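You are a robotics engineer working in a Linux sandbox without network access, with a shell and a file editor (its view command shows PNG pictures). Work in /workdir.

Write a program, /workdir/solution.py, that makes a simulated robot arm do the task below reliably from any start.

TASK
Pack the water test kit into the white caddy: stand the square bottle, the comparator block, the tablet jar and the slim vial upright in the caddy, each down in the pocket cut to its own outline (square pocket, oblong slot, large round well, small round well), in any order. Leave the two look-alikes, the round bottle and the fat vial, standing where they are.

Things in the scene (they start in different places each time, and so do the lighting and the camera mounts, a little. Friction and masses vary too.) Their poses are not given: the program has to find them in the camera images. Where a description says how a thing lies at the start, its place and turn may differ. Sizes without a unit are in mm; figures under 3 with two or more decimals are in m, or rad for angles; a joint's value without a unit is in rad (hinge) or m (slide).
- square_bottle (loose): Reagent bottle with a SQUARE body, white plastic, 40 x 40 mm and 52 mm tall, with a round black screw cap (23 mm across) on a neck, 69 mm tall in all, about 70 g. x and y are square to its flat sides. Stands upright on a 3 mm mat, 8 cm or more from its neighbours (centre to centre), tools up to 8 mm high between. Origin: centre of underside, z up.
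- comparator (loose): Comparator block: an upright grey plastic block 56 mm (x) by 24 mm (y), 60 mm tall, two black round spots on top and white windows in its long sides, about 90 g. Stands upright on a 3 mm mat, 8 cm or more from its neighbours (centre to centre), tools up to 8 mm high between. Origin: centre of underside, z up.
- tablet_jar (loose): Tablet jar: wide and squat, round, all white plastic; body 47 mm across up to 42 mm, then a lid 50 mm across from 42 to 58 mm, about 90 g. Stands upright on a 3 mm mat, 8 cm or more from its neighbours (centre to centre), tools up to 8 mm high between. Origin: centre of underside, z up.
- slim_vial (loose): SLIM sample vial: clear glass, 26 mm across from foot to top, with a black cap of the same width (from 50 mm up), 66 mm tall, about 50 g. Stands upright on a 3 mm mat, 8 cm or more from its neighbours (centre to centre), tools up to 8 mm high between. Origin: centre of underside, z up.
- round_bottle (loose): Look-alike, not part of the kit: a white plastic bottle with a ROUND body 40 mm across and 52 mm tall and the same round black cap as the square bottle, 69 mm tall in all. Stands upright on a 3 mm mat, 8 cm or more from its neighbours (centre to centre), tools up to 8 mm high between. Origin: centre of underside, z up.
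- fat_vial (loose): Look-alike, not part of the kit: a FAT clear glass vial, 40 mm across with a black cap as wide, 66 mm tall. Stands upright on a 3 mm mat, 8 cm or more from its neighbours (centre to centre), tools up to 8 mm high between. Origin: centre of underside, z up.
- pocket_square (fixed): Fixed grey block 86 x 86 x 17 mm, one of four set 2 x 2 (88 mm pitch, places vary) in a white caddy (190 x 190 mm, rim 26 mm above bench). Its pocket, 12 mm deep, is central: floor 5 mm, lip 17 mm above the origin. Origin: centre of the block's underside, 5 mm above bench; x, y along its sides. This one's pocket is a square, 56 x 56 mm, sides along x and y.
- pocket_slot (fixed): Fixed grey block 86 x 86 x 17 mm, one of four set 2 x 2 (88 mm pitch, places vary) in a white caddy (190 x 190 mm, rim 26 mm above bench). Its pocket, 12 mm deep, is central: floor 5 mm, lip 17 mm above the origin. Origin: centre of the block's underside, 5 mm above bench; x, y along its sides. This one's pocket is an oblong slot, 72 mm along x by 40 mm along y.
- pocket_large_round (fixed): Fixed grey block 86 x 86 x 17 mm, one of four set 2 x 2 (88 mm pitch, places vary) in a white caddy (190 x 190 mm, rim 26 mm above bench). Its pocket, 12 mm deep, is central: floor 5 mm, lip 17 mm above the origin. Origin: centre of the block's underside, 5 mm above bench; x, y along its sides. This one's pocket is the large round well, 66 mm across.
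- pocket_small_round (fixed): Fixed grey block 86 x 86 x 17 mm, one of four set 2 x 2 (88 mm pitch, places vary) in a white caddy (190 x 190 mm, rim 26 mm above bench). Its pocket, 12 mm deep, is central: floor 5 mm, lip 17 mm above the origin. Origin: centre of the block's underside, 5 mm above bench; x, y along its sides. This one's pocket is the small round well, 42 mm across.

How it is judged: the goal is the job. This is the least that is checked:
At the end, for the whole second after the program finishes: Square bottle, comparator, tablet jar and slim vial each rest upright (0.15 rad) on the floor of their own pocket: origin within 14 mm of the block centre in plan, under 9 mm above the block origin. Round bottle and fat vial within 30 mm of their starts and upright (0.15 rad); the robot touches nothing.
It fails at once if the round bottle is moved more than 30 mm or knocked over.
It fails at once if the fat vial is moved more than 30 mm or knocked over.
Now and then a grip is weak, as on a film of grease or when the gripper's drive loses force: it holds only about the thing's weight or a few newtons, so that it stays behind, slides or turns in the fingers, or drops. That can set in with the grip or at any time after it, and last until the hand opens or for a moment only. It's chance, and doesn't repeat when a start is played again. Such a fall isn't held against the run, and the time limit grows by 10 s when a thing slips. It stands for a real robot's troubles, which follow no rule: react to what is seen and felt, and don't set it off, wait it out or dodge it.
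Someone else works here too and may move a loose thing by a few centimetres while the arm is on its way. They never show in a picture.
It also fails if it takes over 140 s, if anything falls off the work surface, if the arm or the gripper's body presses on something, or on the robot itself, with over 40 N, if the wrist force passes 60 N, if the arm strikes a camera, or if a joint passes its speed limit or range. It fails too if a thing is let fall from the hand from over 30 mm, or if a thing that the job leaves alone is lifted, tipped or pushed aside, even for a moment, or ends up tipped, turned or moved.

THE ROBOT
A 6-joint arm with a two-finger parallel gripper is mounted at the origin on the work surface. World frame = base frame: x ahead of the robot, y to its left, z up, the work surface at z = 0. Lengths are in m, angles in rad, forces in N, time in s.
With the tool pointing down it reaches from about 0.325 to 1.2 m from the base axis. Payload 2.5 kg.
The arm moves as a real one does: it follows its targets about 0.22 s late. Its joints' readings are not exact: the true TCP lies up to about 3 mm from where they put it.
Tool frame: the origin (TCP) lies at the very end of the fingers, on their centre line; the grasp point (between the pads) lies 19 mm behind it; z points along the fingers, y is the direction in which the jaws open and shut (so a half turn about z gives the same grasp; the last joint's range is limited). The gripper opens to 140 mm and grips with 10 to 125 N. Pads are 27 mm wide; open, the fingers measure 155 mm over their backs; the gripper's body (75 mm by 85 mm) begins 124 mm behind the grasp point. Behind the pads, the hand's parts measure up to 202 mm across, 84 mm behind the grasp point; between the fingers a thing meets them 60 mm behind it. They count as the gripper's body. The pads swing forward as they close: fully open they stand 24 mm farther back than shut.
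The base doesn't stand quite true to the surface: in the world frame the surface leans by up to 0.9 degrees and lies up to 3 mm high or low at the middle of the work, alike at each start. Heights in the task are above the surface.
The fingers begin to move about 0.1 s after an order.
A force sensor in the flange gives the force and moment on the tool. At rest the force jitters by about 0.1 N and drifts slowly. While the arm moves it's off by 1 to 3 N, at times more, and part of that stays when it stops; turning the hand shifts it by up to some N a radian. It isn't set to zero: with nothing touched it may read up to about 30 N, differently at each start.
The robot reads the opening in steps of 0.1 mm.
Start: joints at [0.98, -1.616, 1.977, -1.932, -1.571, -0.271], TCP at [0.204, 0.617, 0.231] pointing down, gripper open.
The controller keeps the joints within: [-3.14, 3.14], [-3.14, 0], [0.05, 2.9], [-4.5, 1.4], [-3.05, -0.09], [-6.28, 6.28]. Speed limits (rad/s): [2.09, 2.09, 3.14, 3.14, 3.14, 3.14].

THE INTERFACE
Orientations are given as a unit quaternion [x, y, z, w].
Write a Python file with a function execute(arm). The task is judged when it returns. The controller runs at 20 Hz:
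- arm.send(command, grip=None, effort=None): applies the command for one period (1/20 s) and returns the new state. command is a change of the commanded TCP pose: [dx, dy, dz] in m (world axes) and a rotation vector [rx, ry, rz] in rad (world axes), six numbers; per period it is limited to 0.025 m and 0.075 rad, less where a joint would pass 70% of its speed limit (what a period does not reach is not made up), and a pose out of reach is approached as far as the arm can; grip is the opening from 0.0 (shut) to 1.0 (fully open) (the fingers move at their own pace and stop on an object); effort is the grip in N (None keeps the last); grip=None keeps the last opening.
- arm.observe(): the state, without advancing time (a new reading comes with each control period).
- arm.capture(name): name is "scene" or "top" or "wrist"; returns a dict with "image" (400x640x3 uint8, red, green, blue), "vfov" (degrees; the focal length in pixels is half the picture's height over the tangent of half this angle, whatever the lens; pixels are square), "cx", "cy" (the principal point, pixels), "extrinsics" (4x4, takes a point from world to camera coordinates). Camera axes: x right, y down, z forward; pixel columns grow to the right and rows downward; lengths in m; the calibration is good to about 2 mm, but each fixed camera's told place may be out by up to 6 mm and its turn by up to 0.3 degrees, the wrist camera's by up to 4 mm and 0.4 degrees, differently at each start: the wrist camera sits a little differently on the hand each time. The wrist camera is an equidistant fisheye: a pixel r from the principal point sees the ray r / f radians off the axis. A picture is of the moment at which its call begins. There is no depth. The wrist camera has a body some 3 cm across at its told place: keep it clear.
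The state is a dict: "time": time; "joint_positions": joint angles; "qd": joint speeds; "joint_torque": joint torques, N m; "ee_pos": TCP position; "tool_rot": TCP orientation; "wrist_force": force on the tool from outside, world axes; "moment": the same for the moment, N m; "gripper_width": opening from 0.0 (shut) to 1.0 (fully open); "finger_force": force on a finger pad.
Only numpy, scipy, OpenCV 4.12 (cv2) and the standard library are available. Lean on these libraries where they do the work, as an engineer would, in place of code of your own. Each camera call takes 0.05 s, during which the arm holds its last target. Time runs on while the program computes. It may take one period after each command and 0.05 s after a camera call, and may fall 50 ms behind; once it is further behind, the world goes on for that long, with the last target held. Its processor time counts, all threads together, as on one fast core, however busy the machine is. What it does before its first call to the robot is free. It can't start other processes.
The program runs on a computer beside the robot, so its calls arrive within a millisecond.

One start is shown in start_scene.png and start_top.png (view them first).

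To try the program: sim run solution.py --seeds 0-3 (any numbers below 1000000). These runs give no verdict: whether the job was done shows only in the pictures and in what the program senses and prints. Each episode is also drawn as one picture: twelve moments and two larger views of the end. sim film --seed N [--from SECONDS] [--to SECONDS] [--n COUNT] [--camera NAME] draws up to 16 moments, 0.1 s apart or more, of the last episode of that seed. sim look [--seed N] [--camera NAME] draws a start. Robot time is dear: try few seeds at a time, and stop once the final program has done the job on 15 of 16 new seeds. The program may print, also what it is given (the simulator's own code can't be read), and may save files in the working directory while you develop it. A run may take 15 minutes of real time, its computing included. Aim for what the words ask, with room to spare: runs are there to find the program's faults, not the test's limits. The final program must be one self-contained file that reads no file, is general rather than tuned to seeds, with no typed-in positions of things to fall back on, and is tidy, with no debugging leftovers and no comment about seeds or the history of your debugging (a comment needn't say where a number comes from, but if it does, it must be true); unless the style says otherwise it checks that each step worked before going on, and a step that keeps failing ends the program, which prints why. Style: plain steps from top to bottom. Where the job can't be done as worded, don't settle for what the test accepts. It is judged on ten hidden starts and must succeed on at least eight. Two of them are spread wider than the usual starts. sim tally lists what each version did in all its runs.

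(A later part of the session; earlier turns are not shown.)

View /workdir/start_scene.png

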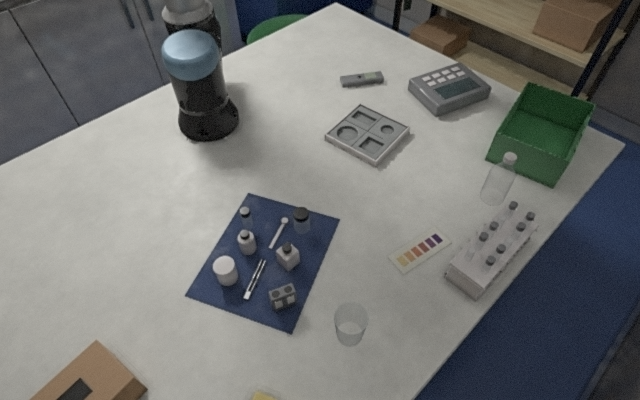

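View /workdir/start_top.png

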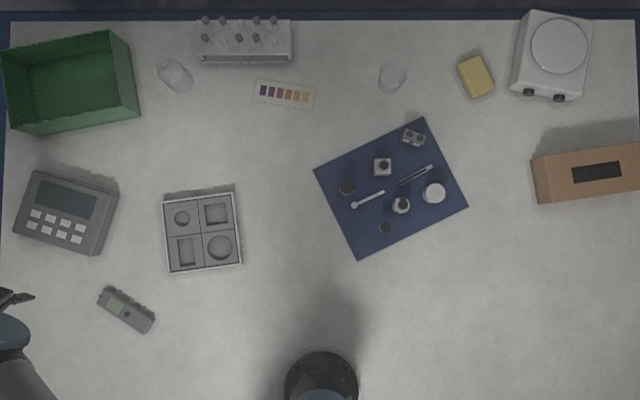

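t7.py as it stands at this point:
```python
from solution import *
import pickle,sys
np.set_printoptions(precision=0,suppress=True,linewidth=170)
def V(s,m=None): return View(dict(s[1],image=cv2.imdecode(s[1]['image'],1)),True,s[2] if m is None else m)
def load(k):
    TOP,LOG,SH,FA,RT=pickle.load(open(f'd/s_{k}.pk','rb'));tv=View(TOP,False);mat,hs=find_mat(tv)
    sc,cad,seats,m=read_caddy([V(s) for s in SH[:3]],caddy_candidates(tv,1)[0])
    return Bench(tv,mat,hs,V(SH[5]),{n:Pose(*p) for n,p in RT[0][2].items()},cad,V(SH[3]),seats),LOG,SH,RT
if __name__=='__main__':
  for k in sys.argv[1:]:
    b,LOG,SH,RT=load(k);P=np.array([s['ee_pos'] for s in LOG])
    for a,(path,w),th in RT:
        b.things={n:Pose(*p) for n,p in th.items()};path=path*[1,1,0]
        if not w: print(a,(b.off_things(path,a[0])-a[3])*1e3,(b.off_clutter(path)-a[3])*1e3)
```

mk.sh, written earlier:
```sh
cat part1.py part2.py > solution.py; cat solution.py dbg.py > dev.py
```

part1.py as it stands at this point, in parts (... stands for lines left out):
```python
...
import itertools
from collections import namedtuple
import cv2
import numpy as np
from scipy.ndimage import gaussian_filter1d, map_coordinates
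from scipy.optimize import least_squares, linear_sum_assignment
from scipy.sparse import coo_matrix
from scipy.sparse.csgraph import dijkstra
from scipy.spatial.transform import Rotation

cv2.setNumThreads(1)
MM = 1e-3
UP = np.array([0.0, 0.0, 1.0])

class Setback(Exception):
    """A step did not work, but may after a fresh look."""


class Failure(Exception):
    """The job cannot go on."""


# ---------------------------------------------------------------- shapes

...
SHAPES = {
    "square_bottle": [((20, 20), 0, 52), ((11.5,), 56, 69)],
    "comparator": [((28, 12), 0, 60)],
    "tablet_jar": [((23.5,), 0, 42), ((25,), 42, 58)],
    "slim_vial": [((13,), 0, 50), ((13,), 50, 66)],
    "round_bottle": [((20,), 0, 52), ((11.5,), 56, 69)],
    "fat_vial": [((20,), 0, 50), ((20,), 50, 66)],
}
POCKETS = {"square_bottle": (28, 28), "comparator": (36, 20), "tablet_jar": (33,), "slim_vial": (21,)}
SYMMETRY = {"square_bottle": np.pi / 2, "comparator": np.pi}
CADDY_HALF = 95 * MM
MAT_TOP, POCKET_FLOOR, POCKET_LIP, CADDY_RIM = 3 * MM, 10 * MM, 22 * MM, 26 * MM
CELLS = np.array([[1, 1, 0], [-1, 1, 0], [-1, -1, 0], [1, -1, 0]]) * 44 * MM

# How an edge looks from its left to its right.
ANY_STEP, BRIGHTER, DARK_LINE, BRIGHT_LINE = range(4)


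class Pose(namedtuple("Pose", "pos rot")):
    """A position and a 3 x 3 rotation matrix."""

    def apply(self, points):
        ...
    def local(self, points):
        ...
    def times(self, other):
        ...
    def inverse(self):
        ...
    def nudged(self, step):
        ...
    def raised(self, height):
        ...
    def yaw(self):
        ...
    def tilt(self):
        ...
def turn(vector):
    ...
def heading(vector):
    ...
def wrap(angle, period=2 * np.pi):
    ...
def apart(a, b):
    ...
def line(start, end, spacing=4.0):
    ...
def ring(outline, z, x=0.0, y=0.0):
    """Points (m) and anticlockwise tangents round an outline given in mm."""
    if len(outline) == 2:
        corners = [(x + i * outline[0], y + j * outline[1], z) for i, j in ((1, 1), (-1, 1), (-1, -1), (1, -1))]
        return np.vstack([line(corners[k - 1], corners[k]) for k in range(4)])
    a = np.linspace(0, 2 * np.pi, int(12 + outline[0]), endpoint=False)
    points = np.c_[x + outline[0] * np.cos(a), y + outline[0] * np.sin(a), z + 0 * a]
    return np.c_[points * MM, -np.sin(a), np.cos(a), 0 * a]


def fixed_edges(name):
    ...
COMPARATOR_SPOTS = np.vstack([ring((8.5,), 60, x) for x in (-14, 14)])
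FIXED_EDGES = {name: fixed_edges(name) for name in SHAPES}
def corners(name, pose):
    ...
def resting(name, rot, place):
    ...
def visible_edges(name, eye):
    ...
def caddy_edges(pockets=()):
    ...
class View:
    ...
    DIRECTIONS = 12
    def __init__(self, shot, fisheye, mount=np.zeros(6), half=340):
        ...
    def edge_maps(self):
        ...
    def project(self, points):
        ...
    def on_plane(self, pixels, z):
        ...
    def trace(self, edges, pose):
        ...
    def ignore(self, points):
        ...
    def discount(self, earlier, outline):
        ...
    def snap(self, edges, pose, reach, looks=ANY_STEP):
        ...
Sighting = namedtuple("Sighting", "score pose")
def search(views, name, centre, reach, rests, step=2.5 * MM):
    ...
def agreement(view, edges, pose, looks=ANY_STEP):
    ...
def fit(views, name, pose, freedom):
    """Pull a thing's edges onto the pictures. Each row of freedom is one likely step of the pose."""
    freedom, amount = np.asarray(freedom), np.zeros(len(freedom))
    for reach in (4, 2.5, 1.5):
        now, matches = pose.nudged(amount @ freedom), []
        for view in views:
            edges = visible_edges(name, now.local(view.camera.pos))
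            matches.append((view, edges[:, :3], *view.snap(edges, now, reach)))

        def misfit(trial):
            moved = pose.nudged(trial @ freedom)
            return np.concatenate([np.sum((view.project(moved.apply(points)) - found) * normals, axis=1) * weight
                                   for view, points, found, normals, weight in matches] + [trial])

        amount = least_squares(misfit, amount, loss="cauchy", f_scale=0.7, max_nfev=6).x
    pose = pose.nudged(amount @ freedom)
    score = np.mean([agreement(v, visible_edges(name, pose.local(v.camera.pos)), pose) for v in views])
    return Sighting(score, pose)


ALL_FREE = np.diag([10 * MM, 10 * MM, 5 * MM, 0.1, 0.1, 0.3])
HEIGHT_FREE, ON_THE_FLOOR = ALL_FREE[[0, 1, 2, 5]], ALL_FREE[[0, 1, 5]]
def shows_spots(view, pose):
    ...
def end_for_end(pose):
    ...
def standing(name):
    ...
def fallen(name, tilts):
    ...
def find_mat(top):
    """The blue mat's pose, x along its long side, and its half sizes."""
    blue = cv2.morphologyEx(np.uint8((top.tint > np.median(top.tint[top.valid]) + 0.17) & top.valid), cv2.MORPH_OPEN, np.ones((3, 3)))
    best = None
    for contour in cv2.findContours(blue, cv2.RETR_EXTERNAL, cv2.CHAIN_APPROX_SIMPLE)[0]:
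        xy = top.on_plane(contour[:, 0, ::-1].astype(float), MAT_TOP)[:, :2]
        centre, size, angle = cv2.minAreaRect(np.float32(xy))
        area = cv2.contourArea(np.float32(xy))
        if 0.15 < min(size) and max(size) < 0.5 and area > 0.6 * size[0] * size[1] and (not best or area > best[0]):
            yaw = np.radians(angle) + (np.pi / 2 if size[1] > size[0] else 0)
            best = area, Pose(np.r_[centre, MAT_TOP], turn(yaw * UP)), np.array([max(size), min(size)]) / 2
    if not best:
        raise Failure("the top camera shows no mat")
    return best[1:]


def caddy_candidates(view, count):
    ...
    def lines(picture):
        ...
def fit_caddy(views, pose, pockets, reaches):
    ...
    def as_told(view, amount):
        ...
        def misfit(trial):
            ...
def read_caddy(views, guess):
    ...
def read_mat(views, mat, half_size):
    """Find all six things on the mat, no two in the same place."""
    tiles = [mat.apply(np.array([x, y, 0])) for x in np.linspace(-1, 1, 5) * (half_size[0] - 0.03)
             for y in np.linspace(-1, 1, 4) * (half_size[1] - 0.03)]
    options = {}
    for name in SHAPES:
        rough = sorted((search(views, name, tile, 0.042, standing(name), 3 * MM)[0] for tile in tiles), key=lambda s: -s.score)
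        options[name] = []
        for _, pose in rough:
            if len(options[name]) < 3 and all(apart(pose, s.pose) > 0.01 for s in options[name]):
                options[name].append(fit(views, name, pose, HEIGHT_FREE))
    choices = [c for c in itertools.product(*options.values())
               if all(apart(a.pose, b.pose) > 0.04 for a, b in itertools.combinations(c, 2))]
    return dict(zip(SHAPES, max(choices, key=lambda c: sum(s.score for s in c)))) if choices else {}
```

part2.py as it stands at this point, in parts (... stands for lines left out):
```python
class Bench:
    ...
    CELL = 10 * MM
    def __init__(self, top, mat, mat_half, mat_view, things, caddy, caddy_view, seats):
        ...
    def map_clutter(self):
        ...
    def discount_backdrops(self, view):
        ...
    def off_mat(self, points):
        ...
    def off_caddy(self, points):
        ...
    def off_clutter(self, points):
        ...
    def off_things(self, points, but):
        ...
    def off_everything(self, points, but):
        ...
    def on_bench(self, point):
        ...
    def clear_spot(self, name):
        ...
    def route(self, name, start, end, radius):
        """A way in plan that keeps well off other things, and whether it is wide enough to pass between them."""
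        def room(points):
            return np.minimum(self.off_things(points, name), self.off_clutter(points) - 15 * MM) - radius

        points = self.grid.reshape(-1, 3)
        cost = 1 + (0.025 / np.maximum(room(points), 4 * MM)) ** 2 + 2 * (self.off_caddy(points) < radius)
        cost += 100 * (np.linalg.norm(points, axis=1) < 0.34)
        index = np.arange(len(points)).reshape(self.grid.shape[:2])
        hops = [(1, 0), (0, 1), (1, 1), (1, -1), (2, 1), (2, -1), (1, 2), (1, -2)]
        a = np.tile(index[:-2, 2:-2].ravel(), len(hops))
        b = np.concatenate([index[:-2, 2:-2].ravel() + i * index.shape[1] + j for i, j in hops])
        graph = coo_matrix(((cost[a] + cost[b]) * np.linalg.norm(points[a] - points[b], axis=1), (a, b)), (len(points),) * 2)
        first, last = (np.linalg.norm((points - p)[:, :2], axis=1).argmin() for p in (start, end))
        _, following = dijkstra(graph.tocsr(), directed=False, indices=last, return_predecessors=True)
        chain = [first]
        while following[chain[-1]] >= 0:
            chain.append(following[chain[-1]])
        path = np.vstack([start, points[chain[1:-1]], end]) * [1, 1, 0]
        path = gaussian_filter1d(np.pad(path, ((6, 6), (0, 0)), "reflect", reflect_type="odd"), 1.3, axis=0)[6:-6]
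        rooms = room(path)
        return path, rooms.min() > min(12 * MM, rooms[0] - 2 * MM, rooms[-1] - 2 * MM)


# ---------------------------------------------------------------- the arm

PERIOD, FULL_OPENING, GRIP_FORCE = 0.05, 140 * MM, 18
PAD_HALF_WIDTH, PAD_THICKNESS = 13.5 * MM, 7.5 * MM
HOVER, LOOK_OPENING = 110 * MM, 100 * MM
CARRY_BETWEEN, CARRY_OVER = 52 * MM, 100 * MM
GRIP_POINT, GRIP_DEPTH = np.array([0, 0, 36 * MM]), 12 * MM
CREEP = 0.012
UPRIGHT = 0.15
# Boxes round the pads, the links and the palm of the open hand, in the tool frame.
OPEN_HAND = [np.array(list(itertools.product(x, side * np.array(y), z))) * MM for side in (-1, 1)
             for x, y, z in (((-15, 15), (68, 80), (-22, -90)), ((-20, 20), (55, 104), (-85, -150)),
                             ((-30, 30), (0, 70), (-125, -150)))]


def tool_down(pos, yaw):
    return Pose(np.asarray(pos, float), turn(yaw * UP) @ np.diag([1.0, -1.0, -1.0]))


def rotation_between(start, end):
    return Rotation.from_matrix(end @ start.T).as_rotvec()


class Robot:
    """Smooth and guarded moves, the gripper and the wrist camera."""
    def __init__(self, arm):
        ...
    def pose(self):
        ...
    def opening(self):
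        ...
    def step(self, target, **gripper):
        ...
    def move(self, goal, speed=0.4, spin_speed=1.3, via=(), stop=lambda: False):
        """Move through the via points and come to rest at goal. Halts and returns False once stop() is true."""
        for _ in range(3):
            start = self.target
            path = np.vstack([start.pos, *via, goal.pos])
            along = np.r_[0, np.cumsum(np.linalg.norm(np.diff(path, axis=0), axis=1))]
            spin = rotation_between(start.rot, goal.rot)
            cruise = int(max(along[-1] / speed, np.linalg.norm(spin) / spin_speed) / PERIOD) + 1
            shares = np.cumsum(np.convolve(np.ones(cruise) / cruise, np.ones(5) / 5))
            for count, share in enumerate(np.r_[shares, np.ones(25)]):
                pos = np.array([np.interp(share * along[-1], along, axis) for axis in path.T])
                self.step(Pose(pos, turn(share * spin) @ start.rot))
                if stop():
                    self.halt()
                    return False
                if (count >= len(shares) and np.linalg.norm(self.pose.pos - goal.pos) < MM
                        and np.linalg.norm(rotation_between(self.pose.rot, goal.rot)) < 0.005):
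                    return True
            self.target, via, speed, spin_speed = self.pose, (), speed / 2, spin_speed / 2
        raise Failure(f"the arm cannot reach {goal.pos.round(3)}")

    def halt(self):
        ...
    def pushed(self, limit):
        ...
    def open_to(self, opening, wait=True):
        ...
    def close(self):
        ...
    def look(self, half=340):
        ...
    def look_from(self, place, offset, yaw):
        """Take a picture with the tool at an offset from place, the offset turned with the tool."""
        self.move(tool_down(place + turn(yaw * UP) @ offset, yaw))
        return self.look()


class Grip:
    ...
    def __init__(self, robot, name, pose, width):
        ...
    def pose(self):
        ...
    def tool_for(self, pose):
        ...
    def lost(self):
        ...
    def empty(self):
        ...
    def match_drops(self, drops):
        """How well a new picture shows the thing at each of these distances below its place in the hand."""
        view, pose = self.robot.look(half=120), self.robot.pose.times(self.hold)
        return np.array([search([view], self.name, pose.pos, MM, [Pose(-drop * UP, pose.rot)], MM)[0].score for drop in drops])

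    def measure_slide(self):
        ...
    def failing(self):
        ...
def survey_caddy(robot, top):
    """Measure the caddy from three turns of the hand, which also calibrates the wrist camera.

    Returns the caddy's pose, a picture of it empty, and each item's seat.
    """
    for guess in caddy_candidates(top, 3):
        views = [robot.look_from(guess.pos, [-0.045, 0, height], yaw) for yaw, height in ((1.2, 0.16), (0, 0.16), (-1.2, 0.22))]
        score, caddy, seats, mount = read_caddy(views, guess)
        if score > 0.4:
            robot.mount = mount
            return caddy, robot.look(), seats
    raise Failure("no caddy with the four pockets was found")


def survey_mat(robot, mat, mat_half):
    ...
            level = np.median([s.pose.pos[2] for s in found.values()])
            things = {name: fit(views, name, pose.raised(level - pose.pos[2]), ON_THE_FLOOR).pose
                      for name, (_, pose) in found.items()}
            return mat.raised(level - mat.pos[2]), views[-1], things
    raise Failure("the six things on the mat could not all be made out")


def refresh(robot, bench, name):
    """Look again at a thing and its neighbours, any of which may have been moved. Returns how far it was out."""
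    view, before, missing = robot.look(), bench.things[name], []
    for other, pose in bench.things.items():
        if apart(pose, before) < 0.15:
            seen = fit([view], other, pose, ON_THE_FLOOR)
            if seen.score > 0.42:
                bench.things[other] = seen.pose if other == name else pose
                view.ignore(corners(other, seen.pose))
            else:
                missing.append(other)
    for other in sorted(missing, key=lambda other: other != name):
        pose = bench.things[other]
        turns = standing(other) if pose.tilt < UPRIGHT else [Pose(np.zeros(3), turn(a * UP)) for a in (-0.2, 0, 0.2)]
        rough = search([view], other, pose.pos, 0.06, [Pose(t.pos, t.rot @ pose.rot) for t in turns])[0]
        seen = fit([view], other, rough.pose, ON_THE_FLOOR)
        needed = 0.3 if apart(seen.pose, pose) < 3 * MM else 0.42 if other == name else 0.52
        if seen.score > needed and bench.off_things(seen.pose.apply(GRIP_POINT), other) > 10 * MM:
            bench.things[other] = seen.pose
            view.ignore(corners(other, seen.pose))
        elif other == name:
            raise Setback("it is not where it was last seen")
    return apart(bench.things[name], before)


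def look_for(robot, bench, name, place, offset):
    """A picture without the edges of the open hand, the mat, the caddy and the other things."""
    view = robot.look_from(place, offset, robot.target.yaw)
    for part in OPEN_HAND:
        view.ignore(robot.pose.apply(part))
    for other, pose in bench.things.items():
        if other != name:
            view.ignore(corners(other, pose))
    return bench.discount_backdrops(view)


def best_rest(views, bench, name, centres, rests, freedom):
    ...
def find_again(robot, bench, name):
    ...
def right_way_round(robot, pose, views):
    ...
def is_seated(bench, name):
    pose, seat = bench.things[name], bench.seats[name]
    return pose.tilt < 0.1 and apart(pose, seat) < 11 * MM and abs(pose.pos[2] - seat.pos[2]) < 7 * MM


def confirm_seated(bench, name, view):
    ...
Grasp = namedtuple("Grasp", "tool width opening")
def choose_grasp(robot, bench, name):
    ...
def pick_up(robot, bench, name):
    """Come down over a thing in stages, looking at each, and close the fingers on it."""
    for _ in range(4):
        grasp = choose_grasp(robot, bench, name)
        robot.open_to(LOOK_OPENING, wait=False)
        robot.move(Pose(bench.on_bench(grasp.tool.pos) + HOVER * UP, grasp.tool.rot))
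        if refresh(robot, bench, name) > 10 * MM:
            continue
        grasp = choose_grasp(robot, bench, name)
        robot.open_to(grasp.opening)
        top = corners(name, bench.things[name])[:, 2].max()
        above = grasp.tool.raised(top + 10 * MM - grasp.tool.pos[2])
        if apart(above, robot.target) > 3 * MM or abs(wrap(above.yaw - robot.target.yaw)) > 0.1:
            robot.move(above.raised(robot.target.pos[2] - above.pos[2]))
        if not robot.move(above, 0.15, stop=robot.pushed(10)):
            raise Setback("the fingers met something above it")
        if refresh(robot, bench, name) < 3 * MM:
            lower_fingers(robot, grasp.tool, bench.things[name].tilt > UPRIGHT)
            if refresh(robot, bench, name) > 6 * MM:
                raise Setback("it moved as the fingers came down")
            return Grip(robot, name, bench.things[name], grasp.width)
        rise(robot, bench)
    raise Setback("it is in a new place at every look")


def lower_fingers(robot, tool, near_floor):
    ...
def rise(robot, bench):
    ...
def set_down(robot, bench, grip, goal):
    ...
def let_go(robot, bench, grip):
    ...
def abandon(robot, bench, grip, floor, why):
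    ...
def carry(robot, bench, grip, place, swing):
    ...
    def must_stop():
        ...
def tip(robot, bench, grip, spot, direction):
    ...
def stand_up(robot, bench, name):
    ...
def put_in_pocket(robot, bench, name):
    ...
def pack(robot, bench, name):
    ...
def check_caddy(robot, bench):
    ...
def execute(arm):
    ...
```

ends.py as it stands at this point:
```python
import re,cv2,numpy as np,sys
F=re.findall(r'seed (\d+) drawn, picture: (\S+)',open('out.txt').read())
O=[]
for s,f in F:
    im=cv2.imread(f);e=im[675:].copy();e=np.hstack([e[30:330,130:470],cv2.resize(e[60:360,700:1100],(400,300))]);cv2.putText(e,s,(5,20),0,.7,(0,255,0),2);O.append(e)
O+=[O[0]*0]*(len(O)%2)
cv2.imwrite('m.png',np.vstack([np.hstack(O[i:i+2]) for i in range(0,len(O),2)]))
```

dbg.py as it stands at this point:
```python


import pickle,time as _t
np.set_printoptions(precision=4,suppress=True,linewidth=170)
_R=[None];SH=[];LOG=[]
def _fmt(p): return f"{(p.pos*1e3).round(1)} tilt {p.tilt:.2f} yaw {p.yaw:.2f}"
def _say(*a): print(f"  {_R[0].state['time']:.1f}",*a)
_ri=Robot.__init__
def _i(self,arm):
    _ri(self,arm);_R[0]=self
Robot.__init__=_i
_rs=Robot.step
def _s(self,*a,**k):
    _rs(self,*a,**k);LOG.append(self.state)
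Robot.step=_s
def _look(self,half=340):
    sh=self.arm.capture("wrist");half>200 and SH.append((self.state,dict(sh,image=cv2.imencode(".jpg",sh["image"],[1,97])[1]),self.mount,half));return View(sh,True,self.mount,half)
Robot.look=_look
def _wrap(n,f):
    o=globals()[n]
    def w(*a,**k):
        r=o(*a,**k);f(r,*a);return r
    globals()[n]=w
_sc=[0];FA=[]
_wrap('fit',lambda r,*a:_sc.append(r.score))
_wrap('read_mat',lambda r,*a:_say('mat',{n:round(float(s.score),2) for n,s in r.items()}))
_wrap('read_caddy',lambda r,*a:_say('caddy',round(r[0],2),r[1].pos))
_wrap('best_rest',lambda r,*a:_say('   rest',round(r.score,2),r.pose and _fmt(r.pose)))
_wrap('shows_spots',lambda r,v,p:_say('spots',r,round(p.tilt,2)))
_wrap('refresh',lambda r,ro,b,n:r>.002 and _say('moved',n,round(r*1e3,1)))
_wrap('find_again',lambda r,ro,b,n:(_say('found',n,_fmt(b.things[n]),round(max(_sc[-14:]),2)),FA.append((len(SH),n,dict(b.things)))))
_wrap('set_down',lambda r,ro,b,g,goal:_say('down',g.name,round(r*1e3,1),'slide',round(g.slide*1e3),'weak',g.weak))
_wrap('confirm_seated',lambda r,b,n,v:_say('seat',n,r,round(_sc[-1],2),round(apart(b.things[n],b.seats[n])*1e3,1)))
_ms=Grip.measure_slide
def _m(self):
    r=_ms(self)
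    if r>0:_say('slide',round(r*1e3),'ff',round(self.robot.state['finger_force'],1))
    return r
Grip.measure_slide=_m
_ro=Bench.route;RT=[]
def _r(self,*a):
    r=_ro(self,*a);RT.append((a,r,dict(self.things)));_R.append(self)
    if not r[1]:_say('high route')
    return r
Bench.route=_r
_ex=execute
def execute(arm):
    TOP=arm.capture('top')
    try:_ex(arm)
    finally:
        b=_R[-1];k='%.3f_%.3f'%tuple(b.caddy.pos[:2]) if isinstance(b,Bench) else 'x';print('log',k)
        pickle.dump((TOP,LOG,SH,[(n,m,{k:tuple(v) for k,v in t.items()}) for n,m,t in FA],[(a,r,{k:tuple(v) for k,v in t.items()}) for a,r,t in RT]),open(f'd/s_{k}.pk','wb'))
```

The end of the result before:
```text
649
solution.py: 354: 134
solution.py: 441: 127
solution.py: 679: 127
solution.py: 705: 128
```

```bash
cd /workdir; python3 - <<'E'
def rep(a,b):
    global s
    assert s.count(a)==1,a
    s=s.replace(a,b)
s=open('part1.py').read()
rep("1.0])\n\nclass Setback","1.0])\n\n\nclass Setback")
rep('''    blue = cv2.morphologyEx(np.uint8((top.tint > np.median(top.tint[top.valid]) + 0.17) & top.valid), cv2.MORPH_OPEN, np.ones((3, 3)))
''','''    blue = top.valid & (top.tint > np.median(top.tint[top.valid]) + 0.17)
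    blue = cv2.morphologyEx(np.uint8(blue), cv2.MORPH_OPEN, np.ones((3, 3)))
''')
rep('''        rough = sorted((search(views, name, tile, 0.042, standing(name), 3 * MM)[0] for tile in tiles), key=lambda s: -s.score)
        options[name] = []
        for _, pose in rough:
''','''        rough = [search(views, name, tile, 0.042, standing(name), 3 * MM)[0] for tile in tiles]
        options[name] = []
        for _, pose in sorted(rough, key=lambda s: -s.score):
''')
rep("        corners = [(x + i","        ends = [(x + i");rep("line(corners[k - 1], corners[k])","line(ends[k - 1], ends[k])")
rep("freedom, amount = np.asarray(freedom), np.zeros(len(freedom))","amount = np.zeros(len(freedom))")
rep("# How an edge looks from its left to its right.","# How an edge looks when crossed from its left to its right (outward, for a ring).")
open('part1.py','w').write(s)
s=open('part2.py').read()
rep('''        return np.array([search([view], self.name, pose.pos, MM, [Pose(-drop * UP, pose.rot)], MM)[0].score for drop in drops])
''','''        return np.array([search([view], self.name, pose.pos, MM, [Pose(-drop * UP, pose.rot)], MM)[0].score
                         for drop in drops])
''')
rep('''        views = [robot.look_from(guess.pos, [-0.045, 0, height], yaw) for yaw, height in ((1.2, 0.16), (0, 0.16), (-1.2, 0.22))]
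''','''        views = [robot.look_from(guess.pos, [-0.045, 0, height], yaw)
                 for yaw, height in ((1.2, 0.16), (0, 0.16), (-1.2, 0.22))]
''')
open('part2.py','w').write(s)
E
cat > mov.py <<'E'

_pu=pick_up;_rng=np.random.default_rng();_done=set()
def pick_up(robot,bench,name):
    if name not in _done:
        _done.add(name);true=dict(bench.things)
        near=min((n for n in true if n!=name),key=lambda n:apart(true[n],true[name]))
        for n in (name,near):
            if n==name or bench.off_mat(true[n].pos)<0:
                a=_rng.uniform(0,6.28);r=_rng.uniform(.025,.05);bench.things[n]=true[n].nudged(np.array([r*np.cos(a),r*np.sin(a),0,0,0,_rng.uniform(-.6,.6)]))
        g=_pu(robot,bench,name);_say('belief error',name,round(apart(true[name],bench.things[name])*1e3,1),near,round(apart(true[near],bench.things[near])*1e3,1));return g
    return _pu(robot,bench,name)
E
echo 'cat dev.py mov.py > movt.py' >> mk.sh; sh mk.sh
cat > t9.py <<'E'
from t7 import *
import glob,subprocess,re
rng=np.random.default_rng(0)
for f in sorted(glob.glob('d/s_*'))[:8]:
    b,LOG,SH,RT=load(f[4:-3]);vs=[V(s) for s in SH[:3]];o=[]
    for r in (.012,.012,.016,.016,.02,.02):
        a=rng.uniform(0,6.28);g=Pose(b.caddy.pos*[1,1,0],turn(b.caddy.yaw*UP)).nudged(np.array([r*np.cos(a),r*np.sin(a),0,0,0,rng.uniform(-.05,.05)]))
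        o.append(round(float(read_caddy(vs,g)[0]),2))
    print(o,round(apart(caddy_candidates(b.top,1)[0],b.caddy)*1e3))
c0=pickle.load(open(glob.glob('d/start*')[0],'rb'))['top'];R=[];I=[]
for sd in range(200,260):
    p=re.search(r'picture: (\S+)',subprocess.run(f'sim look --seed {sd} --camera top',shell=True,capture_output=True,text=True).stdout)[1]
    im=cv2.imread(p);v=View(dict(c0,image=im[...,::-1].copy()),False)
    try: m,h=find_mat(v)
    except Failure: print('no mat',sd,p);continue
    c=caddy_candidates(v,1)[0];R.append(np.r_[m.pos[:2],h,c.pos[:2]])
    q=np.int32(v.project(c.pos+.02*UP));I.append(cv2.getRectSubPix(np.uint8(np.exp(v.light)),(110,110),(float(q[1]),float(q[0]))))
np.set_printoptions(precision=3);print(np.min(R,0),np.max(R,0),len(R))
I+=[I[0]*0]*(-len(I)%12);cv2.imwrite('m.png',np.vstack([np.hstack(I[i:i+12]) for i in range(0,len(I),12)]))
E
python3 t9.py; sim run movt.py --seeds 21-22 > out.txt;  grep -v -e 'spots True' -e 'in its pocket$' -e drawn out.txt
```

View /workdir/m.png

```text
[0.89, 0.89, 0.89, 0.89, 0.16, 0.91] 7
[0.89, 0.89, 0.89, 0.89, 0.89, 0.23] 4
[0.9, 0.9, 0.9, 0.9, 0.18, 0.17] 8
[0.9, 0.9, 0.89, 0.9, 0.23, 0.19] 14
[0.88, 0.88, 0.88, 0.88, 0.88, 0.44] 10
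[0.93, 0.93, 0.21, 0.23, 0.93, 0.93] 1
[0.94, 0.94, 0.94, 0.94, 0.18, 0.2] 11
[0.92, 0.92, 0.92, 0.92, 0.17, 0.17] 6
[ 0.424 -0.324  0.162  0.133  0.431 -0.318] [0.624 0.335 0.17  0.14  0.637 0.346] 60
seed 21: ran (67.98 s, 2.28 s of it while the program computed)
  peaks (forces smoothed over 0.04 s; joint_speed as a share of its limit): {'wrist_N': 27.17, 'joint_speed': 0.66}
  printed:
      5.5 caddy 0.93 [ 0.4095  0.3355 -0.0057]
      8.8 mat {'square_bottle': 0.69, 'comparator': 0.72, 'tablet_jar': 0.79, 'slim_vial': 0.6, 'round_bottle': 0.75, 'fat_vial': 0.65}
      11.3 moved comparator 48.6
      15.2 belief error comparator 0.5 round_bottle 0.5
      20.8 down comparator 3.6 slide 0 weak False
      22.3 seat comparator True 0.49 0.3
      23.8 moved tablet_jar 28.2
      27.2 belief error tablet_jar 0.1 fat_vial 0.6
      34.0 down tablet_jar 2.3 slide 0 weak False
      35.4 seat tablet_jar True 0.44 0.5
      37.8 moved slim_vial 31.2
      41.5 belief error slim_vial 1.3 fat_vial 1.7
      49.0 down slim_vial 2.1 slide 0 weak False
      50.5 seat slim_vial True 0.37 0.7
      52.6 moved square_bottle 27.6
      56.2 belief error square_bottle 0.3 round_bottle 1.0
      64.1 down square_bottle 1.8 slide 0 weak False
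      65.5 seat square_bottle True 0.56 0.4
      66.5 seat square_bottle True 0.53 0.4
      66.5 seat comparator True 0.5 0.6
      66.5 seat tablet_jar True 0.5 0.7
      66.5 seat slim_vial True 0.44 1.8
    the kit is packed
    log 0.410_0.336
seed 22: ran (70.88 s, 2.27 s of it while the program computed)
  peaks (forces smoothed over 0.04 s; joint_speed as a share of its limit): {'wrist_N': 20.17, 'joint_speed': 0.63}
  printed:
      7.0 caddy 0.9 [ 0.4059 -0.2745 -0.0075]
      10.2 mat {'square_bottle': 0.67, 'comparator': 0.7, 'tablet_jar': 0.8, 'slim_vial': 0.6, 'round_bottle': 0.7, 'fat_vial': 0.67}
      13.1 moved comparator 36.2
      16.7 belief error comparator 0.8 fat_vial 2.0
      22.5 down comparator 2.2 slide 0 weak False
      24.0 seat comparator True 0.46 2.3
      25.9 moved tablet_jar 32.3
      29.4 belief error tablet_jar 1.4 square_bottle 0.3
      35.6 down tablet_jar 1.5 slide 0 weak False
      37.1 seat tablet_jar True 0.47 0.8
      39.0 moved square_bottle 49.8
      42.6 belief error square_bottle 0.5 slim_vial 0.5
      50.0 down square_bottle -0.1 slide 0 weak False
      51.5 seat square_bottle True 0.47 1.1
      54.0 moved slim_vial 45.5
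      57.5 belief error slim_vial 0.8 round_bottle 42.4
      66.8 down slim_vial 0.3 slide 0 weak False
      68.4 seat slim_vial True 0.4 0.4
      69.4 seat square_bottle True 0.57 0.8
      69.4 seat comparator True 0.5 1.5
      69.4 seat tablet_jar True 0.48 1.2
      69.4 seat slim_vial True 0.39 0.6
    the kit is packed
    log 0.406_-0.275
2 run
```

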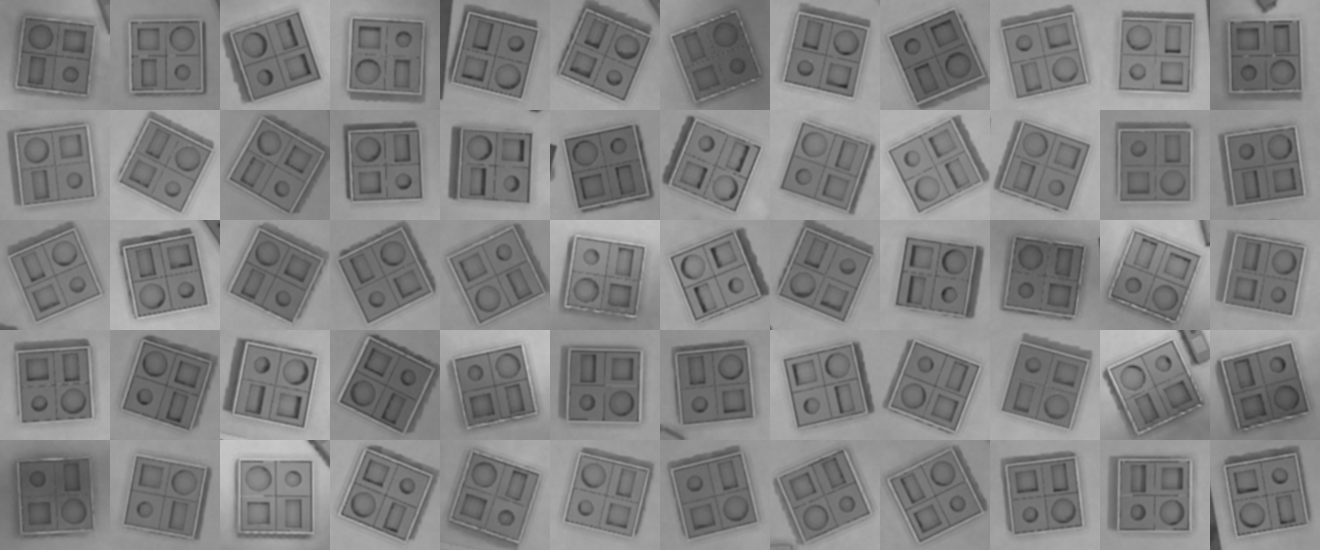

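```bash
cd /workdir; python3 - <<'E'
def rep(a,b):
    global s
    assert s.count(a)==1,a
    s=s.replace(a,b)
s=open('part2.py').read()
rep("read_caddy(views, guess)\n        if score > 0.4:","read_caddy(views, caddy_candidates(views[-1], 1)[0])\n        if score > 0.55:")
rep("CREEP = 0.012\nUPRIGHT = 0.15\n","CREEP = 0.012  # the speed at which the floor is felt for\nUPRIGHT = 0.15  # the most a standing thing tilts\nINNER_REACH = 0.335\n")
rep('''def rotation_between''','''def kept_out(pos, radius):
    """The position, pushed out from the base axis to at least radius."""
    return np.r_[pos[:2] * max(1, radius / np.hypot(*pos[:2])), pos[2]]


def rotation_between''')
rep('''            shares = np.cumsum''','''            inner = min(INNER_REACH, np.hypot(*start.pos[:2]), np.hypot(*goal.pos[:2]))
            shares = np.cumsum''')
rep("self.step(Pose(pos, turn(share","self.step(Pose(kept_out(pos, inner), turn(share")
rep("self.move(tool_down(place + turn(yaw * UP) @ offset, yaw))","self.move(tool_down(kept_out(place + turn(yaw * UP) @ offset, INNER_REACH), yaw))")
rep("(np.linalg.norm(points, axis=1) < 0.34)","(np.linalg.norm(points, axis=1) < INNER_REACH + self.CELL)")
a=s.index("def refresh");b=s.index("def look_for")
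s=s[:a]+'''def relocate(view, bench, name, needed):
    """Search round a thing's last place. Notes its new place and returns True if it is seen clearly enough."""
    pose = bench.things[name]
    turns = [t.rot for t in standing(name)] if pose.tilt < UPRIGHT else [turn(a * UP) for a in (-0.2, 0, 0.2)]
    rough = search([view], name, pose.pos, 0.06, [Pose(np.zeros(3), t @ pose.rot) for t in turns])[0]
    score, seen = fit([view], name, rough.pose, ON_THE_FLOOR)
    if score < (0.3 if apart(seen, pose) < 3 * MM else needed) or bench.off_things(seen.apply(GRIP_POINT), name) < 10 * MM:
        return False
    bench.things[name] = seen
    view.ignore(corners(name, seen))
    return True


def refresh(robot, bench, name, radius=0.0):
    """Look again at a thing and its neighbours within radius, as they may have been moved. Returns how far it was out."""
    view, before, missing = robot.look(), bench.things[name], []
    for other, pose in bench.things.items():
        if other == name or (apart(pose, before) < radius and not is_seated(bench, other)):
            score, seen = fit([view], other, pose, ON_THE_FLOOR)
            if score > 0.42:
                bench.things[other] = seen if other == name else pose
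                view.ignore(corners(other, seen))
            else:
                missing.append(other)
    if name in missing and not relocate(view, bench, name, 0.42):
        raise Setback("it is not where it was last seen")
    if missing:
        bench.discount_backdrops(view)
    for other in missing:
        if other != name:
            relocate(view, bench, other, 0.5)
    return apart(bench.things[name], before)


'''+s[b:]
rep("radius=0.0):\n    \"\"\"Look again","radius):\n    \"\"\"Look again")
rep("refresh(robot, bench, name) > 10 * MM","refresh(robot, bench, name, 0.3) > 10 * MM")
rep("refresh(robot, bench, name) < 3 * MM","refresh(robot, bench, name, 0.15) < 3 * MM")
rep("refresh(robot, bench, name) > 6 * MM","refresh(robot, bench, name, 0.15) > 6 * MM")
rep('''    pose, seat = bench.things[name], bench.seats[name]
    return pose.tilt''','''    pose, seat = bench.things[name], bench.seats.get(name)
    return seat is not None and pose.tilt''')
rep("return seat is not None and pose.tilt < 0.1 and apart(pose, seat) < 11 * MM and abs(pose.pos[2] - seat.pos[2]) < 7 * MM","return bool(seat) and pose.tilt < 0.1 and apart(pose, seat) < 11 * MM and abs(pose.pos[2] - seat.pos[2]) < 7 * MM")
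open('part2.py','w').write(s)
s=open('dbg.py').read()
rep("lambda r,ro,b,n:r>.002","lambda r,ro,b,n,q:r>.002")
rep("_wrap('refresh'","_wrap('relocate',lambda r,v,b,n,q:r and _say('reloc',n,round(_sc[-1],2),b.things[n].pos))\n_wrap('refresh'")
open('dbg.py','w').write(s)
E
sh mk.sh; cat > t10.py <<'E'
from t7 import *
import glob,time
for f in sorted(glob.glob('d/s_*')):
    TOP,LOG,SH,FA,RT=pickle.load(open(f,'rb'));vs=[V(s) for s in SH[:3]];t=time.process_time();g=caddy_candidates(vs[-1],1)[0];t=time.process_time()-t
    sc,c,_,m=read_caddy(vs,g);tv=View(TOP,False);tc=caddy_candidates(tv,1)[0]
    mat,hs=find_mat(tv);th=read_mat([V(s) for s in SH[4:6]],mat,hs)
    print(round(sc,2),round(apart(g,c)*1e3,1),round(t,2),[round(apart(search([tv],n,s.pose.pos+(tc.pos-c.pos)*[1,1,0],.045,[Pose(np.zeros(3),s.pose.rot)])[0].pose,s.pose)*1e3) for n,s in th.items()])
E
OMP_NUM_THREADS=1 python3 t10.py; rm d/s_*;  (sim run movt.py --seeds 23; sim run cad.py --seeds 24; sim run lie.py --seeds 25) > out.txt;  grep -v -e 'spots True' -e 'in its pocket$' -e drawn out.txt
```

```text
0.9 1.1 0.52 [2, 2, 4, 2, 2, 2]
0.93 3.7 0.4 [7, 9, 9, 8, 7, 10]
0.89 3.7 0.48 [5, 7, 7, 7, 7, 7]
0.89 2.2 0.42 [6, 4, 4, 4, 6, 7]
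0.9 3.5 0.41 [8, 8, 10, 8, 8, 8]
0.9 3.2 0.42 [10, 10, 12, 10, 11, 12]
0.88 1.6 0.46 [10, 10, 10, 10, 8, 8]
0.93 2.0 0.42 [2, 2, 1, 2, 2, 2]
0.94 3.7 0.48 [12, 11, 11, 11, 12, 11]
0.92 0.7 0.41 [4, 4, 4, 7, 6, 4]
seed 23: ran (140.62 s, 15.47 s of it while the program computed)
  peaks (forces smoothed over 0.04 s; joint_speed as a share of its limit): {'wrist_N': 24.1, 'joint_speed': 0.6}
  printed:
      5.5 caddy 0.93 [ 0.4415  0.3342 -0.0034]
      9.5 mat {'square_bottle': 0.67, 'comparator': 0.7, 'tablet_jar': 0.78, 'slim_vial': 0.65, 'round_bottle': 0.74, 'fat_vial': 0.58}
      11.8 reloc comparator 0.66 [ 0.4798 -0.0857  0.0024]
      11.8 reloc round_bottle 0.66 [ 0.5114 -0.1956  0.0024]
      11.8 reloc fat_vial 0.4 [ 0.6367 -0.0928  0.0024]
      11.8 moved comparator 35.8
      15.8 belief error comparator 0.3 round_bottle 0.7
      17.5 down comparator -5.0 slide 0 weak True
    comparator: the grip gave way on lifting
      20.9    rest 0.46 [453.1 -80.9  29.9] tilt 1.40 yaw -0.10
      20.9    rest 0.7 [479.6 -87.    1.9] tilt 0.00 yaw 2.90
      20.9 found comparator [479.6 -87.    1.9] tilt 0.00 yaw 2.90 0.7
      32.6 down comparator 2.2 slide 0 weak False
      34.1 seat comparator True 0.46 0.4
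    slim_vial: it is not where it was last seen
      38.6    rest 0.3 [634.7 -81.2   2.3] tilt 0.27 yaw -1.14
      38.6    rest 0.27 [628.4 -93.8  -2.4] tilt 0.00 yaw -0.00
      41.4    rest 0.36 [ 633.3 -159.     4.2] tilt 0.28 yaw 2.71
      41.4    rest 0.3 [628.8 -88.8   3.3] tilt 0.00 yaw 0.02
      44.3    rest 0.34 [640.7 -89.3   0.2] tilt 0.00 yaw 0.00
      44.3 found slim_vial [628.8 -88.8   3.3] tilt 0.00 yaw 0.02 0.34
    slim_vial: it is not where it was last seen
      49.6    rest 0.34 [ 637.6 -101.     6.1] tilt 0.27 yaw 1.56
      49.6    rest 0.26 [640.7 -94.2  -5.2] tilt 0.00 yaw -0.00
      52.4    rest 0.3 [ 641.2 -100.1    3.8] tilt 0.27 yaw 2.34
      52.4    rest 0.3 [639.2 -87.1   3.3] tilt 0.00 yaw 0.00
      55.5    rest 0.36 [ 821.5 -140.1   26.3] tilt 1.57 yaw 1.00
      55.5 found slim_vial [639.2 -87.1   3.3] tilt 0.00 yaw 0.00 0.36
    slim_vial: it is not where it was last seen
      60.5    rest 0.29 [ 636.7 -101.4    3.3] tilt 0.25 yaw 1.45
      60.5    rest 0.27 [627.3 -93.6  -7.1] tilt 0.00 yaw -0.00
      63.4    rest 0.33 [622.6 -92.2   1.7] tilt 0.29 yaw 0.39
      63.4    rest 0.33 [633.8 -86.5  -4.2] tilt 0.00 yaw 0.00
      66.4    rest 0.33 [861.2 -87.4  16.9] tilt 1.57 yaw -2.22
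      66.4 found slim_vial [633.8 -86.5  -4.2] tilt 0.00 yaw 0.00 0.33
      69.0 reloc slim_vial 0.45 [ 0.6823 -0.0455 -0.0042]
      69.0 reloc square_bottle 0.31 [ 0.6476 -0.2767  0.0024]
      69.0 reloc fat_vial 0.56 [ 0.6348 -0.0921  0.0024]
      69.0 moved slim_vial 63.5
    slim_vial: it is not where it was last seen
      72.5    rest 0.19 [743.2 -48.8  10. ] tilt 1.24 yaw 1.43
      72.5    rest 0.12 [753.5  38.1  17.9] tilt 1.57 yaw -1.83
      75.2    rest 0.22 [726.6 -42.8  10.5] tilt 1.37 yaw 1.37
      75.2    rest 0.18 [ 643.4 -101.1   14.6] tilt 1.57 yaw 1.65
      78.2    rest 0.56 [ 617.4 -153.9    3.7] tilt 0.00 yaw -0.31
      78.2 found slim_vial [ 617.4 -153.9    3.7] tilt 0.00 yaw -0.31 0.56
      81.1 moved slim_vial 2.0
      89.8 down slim_vial -5.0 slide 0 weak True
    slim_vial: the grip gave way or the thing was knocked while being carried
      93.2    rest 0.53 [484.5  -5.    0.2] tilt 0.28 yaw -0.94
      93.2    rest 0.6 [494.8 -19.1  -1.4] tilt 0.00 yaw -0.28
      93.2 found slim_vial [494.8 -19.1  -1.4] tilt 0.00 yaw -0.28 0.6
      94.9 reloc square_bottle 0.31 [ 0.6479 -0.276   0.0024]
      94.9 reloc round_bottle 0.36 [ 0.5108 -0.196   0.0024]
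      104.0 down slim_vial 1.0 slide 0 weak False
      105.5 seat slim_vial True 0.42 0.9
      107.8 reloc tablet_jar 0.72 [ 0.4949 -0.2878  0.0024]
      107.8 reloc round_bottle 0.73 [ 0.5115 -0.1955  0.0024]
      107.8 moved tablet_jar 33.4
      111.4 belief error tablet_jar 1.9 round_bottle 0.8
      121.3 down tablet_jar 1.7 slide 0 weak False
      122.7 seat tablet_jar True 0.46 1.3
      125.3 reloc square_bottle 0.64 [ 0.6486 -0.2748  0.0024]
      125.3 reloc round_bottle 0.61 [ 0.5116 -0.1956  0.0024]
      125.3 moved square_bottle 38.8
      129.0 belief error square_bottle 1.9 round_bottle 0.1
      136.6 down square_bottle 0.5 slide 0 weak False
      138.1 seat square_bottle True 0.46 1.0
      139.1 seat square_bottle True 0.52 1.1
      139.1 seat comparator True 0.48 0.4
      139.1 seat tablet_jar True 0.35 1.5
      139.1 seat slim_vial True 0.41 1.4
    the kit is packed
    log 0.441_0.334
1 run
seed 24: ran (115.02 s, 6.02 s of it while the program computed)
  peaks (forces smoothed over 0.04 s; joint_speed as a share of its limit): {'wrist_N': 20.58, 'joint_speed': 0.53}
  printed:
      6.9 caddy 0.89 [ 0.5019 -0.2723 -0.006 ]
      10.8 mat {'square_bottle': 0.68, 'comparator': 0.71, 'tablet_jar': 0.8, 'slim_vial': 0.63, 'round_bottle': 0.72, 'fat_vial': 0.71}
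      13.3 reloc fat_vial 0.44 [ 0.3714  0.2757 -0.0009]
      23.5 upset tablet_jar
      25.8    rest 0.6 [ 452.1 -312.1   15.4] tilt 0.42 yaw 2.31
      25.8    rest 0.3 [ 440.9 -289.7   15.1] tilt 0.00 yaw 0.00
      25.8 found tablet_jar [ 452.1 -312.1   15.4] tilt 0.42 yaw 2.31 0.6
      39.2 down tablet_jar 2.7 slide 0 weak False
      47.1 down tablet_jar -5.0 slide 0 weak True
    tablet_jar: the grip gave way on lifting
      50.6    rest 0.52 [ 426.  -407.7    0.8] tilt 0.26 yaw -2.35
      50.6    rest 0.53 [ 418.2 -420.5   -5.6] tilt 0.00 yaw -0.19
      50.6 found tablet_jar [ 418.2 -420.5   -5.6] tilt 0.00 yaw -0.19 0.53
      53.4 reloc tablet_jar 0.42 [ 0.4186 -0.4201 -0.0056]
      59.6 down tablet_jar 1.6 slide 0 weak False
      61.1 seat tablet_jar True 0.56 0.6
      67.6 reloc square_bottle 0.36 [ 0.431   0.4391 -0.0009]
      75.4 upset slim_vial
      77.7    rest 0.32 [ 490.  -212.2   14.9] tilt 1.34 yaw -1.21
      77.7    rest 0.36 [ 489.1 -208.4   29.4] tilt 1.57 yaw -1.22
      77.7 found slim_vial [ 489.1 -208.4   29.4] tilt 1.57 yaw -1.22 0.36
      79.9 reloc slim_vial 0.38 [ 0.4878 -0.2085  0.0294]
      81.3 reloc slim_vial 0.42 [ 0.4879 -0.2082  0.0294]
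      89.3 down slim_vial 0.4 slide 0 weak False
      99.7 down slim_vial 4.6 slide 0 weak False
      103.9 moved slim_vial 3.5
      112.0 down slim_vial -0.1 slide 0 weak False
      113.6 seat slim_vial True 0.34 1.8
    log 0.502_-0.272
1 run
seed 25: ran (133.71 s, 5.01 s of it while the program computed)
  peaks (forces smoothed over 0.04 s; joint_speed as a share of its limit): {'wrist_N': 36.15, 'joint_speed': 0.56}
  printed:
      6.0 caddy 0.92 [ 0.5321  0.1836 -0.0056]
      9.5 mat {'square_bottle': 0.68, 'comparator': 0.73, 'tablet_jar': 0.77, 'slim_vial': 0.66, 'round_bottle': 0.75, 'fat_vial': 0.63}
      22.2 down slim_vial -0.8 slide 0 weak False
      26.2 upset slim_vial
      28.5    rest 0.36 [ 321.1 -154.9    9.2] tilt 1.40 yaw -0.47
      28.5    rest 0.48 [ 319.6 -154.7    8.7] tilt 1.57 yaw -0.30
      28.5 found slim_vial [ 319.6 -154.7    8.7] tilt 1.57 yaw -0.30 0.48
      40.5 down slim_vial 0.0 slide 0 weak False
      51.1 down slim_vial 2.2 slide 0 weak False
      55.7 reloc comparator 0.34 [ 0.5145 -0.0983 -0.0015]
      55.7 moved slim_vial 2.5
      66.2 down slim_vial 2.4 slide 0 weak False
      67.8 seat slim_vial True 0.37 2.5
      69.6 reloc round_bottle 0.36 [ 0.5834 -0.3341 -0.0015]
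      79.0 down tablet_jar 1.6 slide 0 weak False
      82.8 upset tablet_jar
      85.0    rest 0.58 [642.2   0.4  20.7] tilt 1.46 yaw 1.01
      85.0    rest 0.56 [640.8  -0.5  21.8] tilt 1.57 yaw 0.60
      85.0 found tablet_jar [640.8  -0.5  21.8] tilt 1.57 yaw 0.60 0.58
      92.7 down tablet_jar -5.0 slide 0 weak True
    tablet_jar: the grip gave way on lifting
      96.2    rest 0.63 [642.3  -0.1  21.3] tilt 1.48 yaw 0.68
      96.2    rest 0.6 [640.8  -0.9  21.9] tilt 1.57 yaw 0.61
      96.2 found tablet_jar [640.8  -0.9  21.9] tilt 1.57 yaw 0.61 0.63
      107.6 down tablet_jar 1.5 slide 0 weak False
      117.9 down tablet_jar 4.5 slide 0 weak False
      122.3 reloc tablet_jar 0.48 [ 0.6402 -0.0049 -0.0051]
      122.3 moved tablet_jar 4.9
      130.8 down tablet_jar -0.7 slide 0 weak False
      132.2 seat tablet_jar True 0.48 1.8
    log 0.532_0.184
1 run
```

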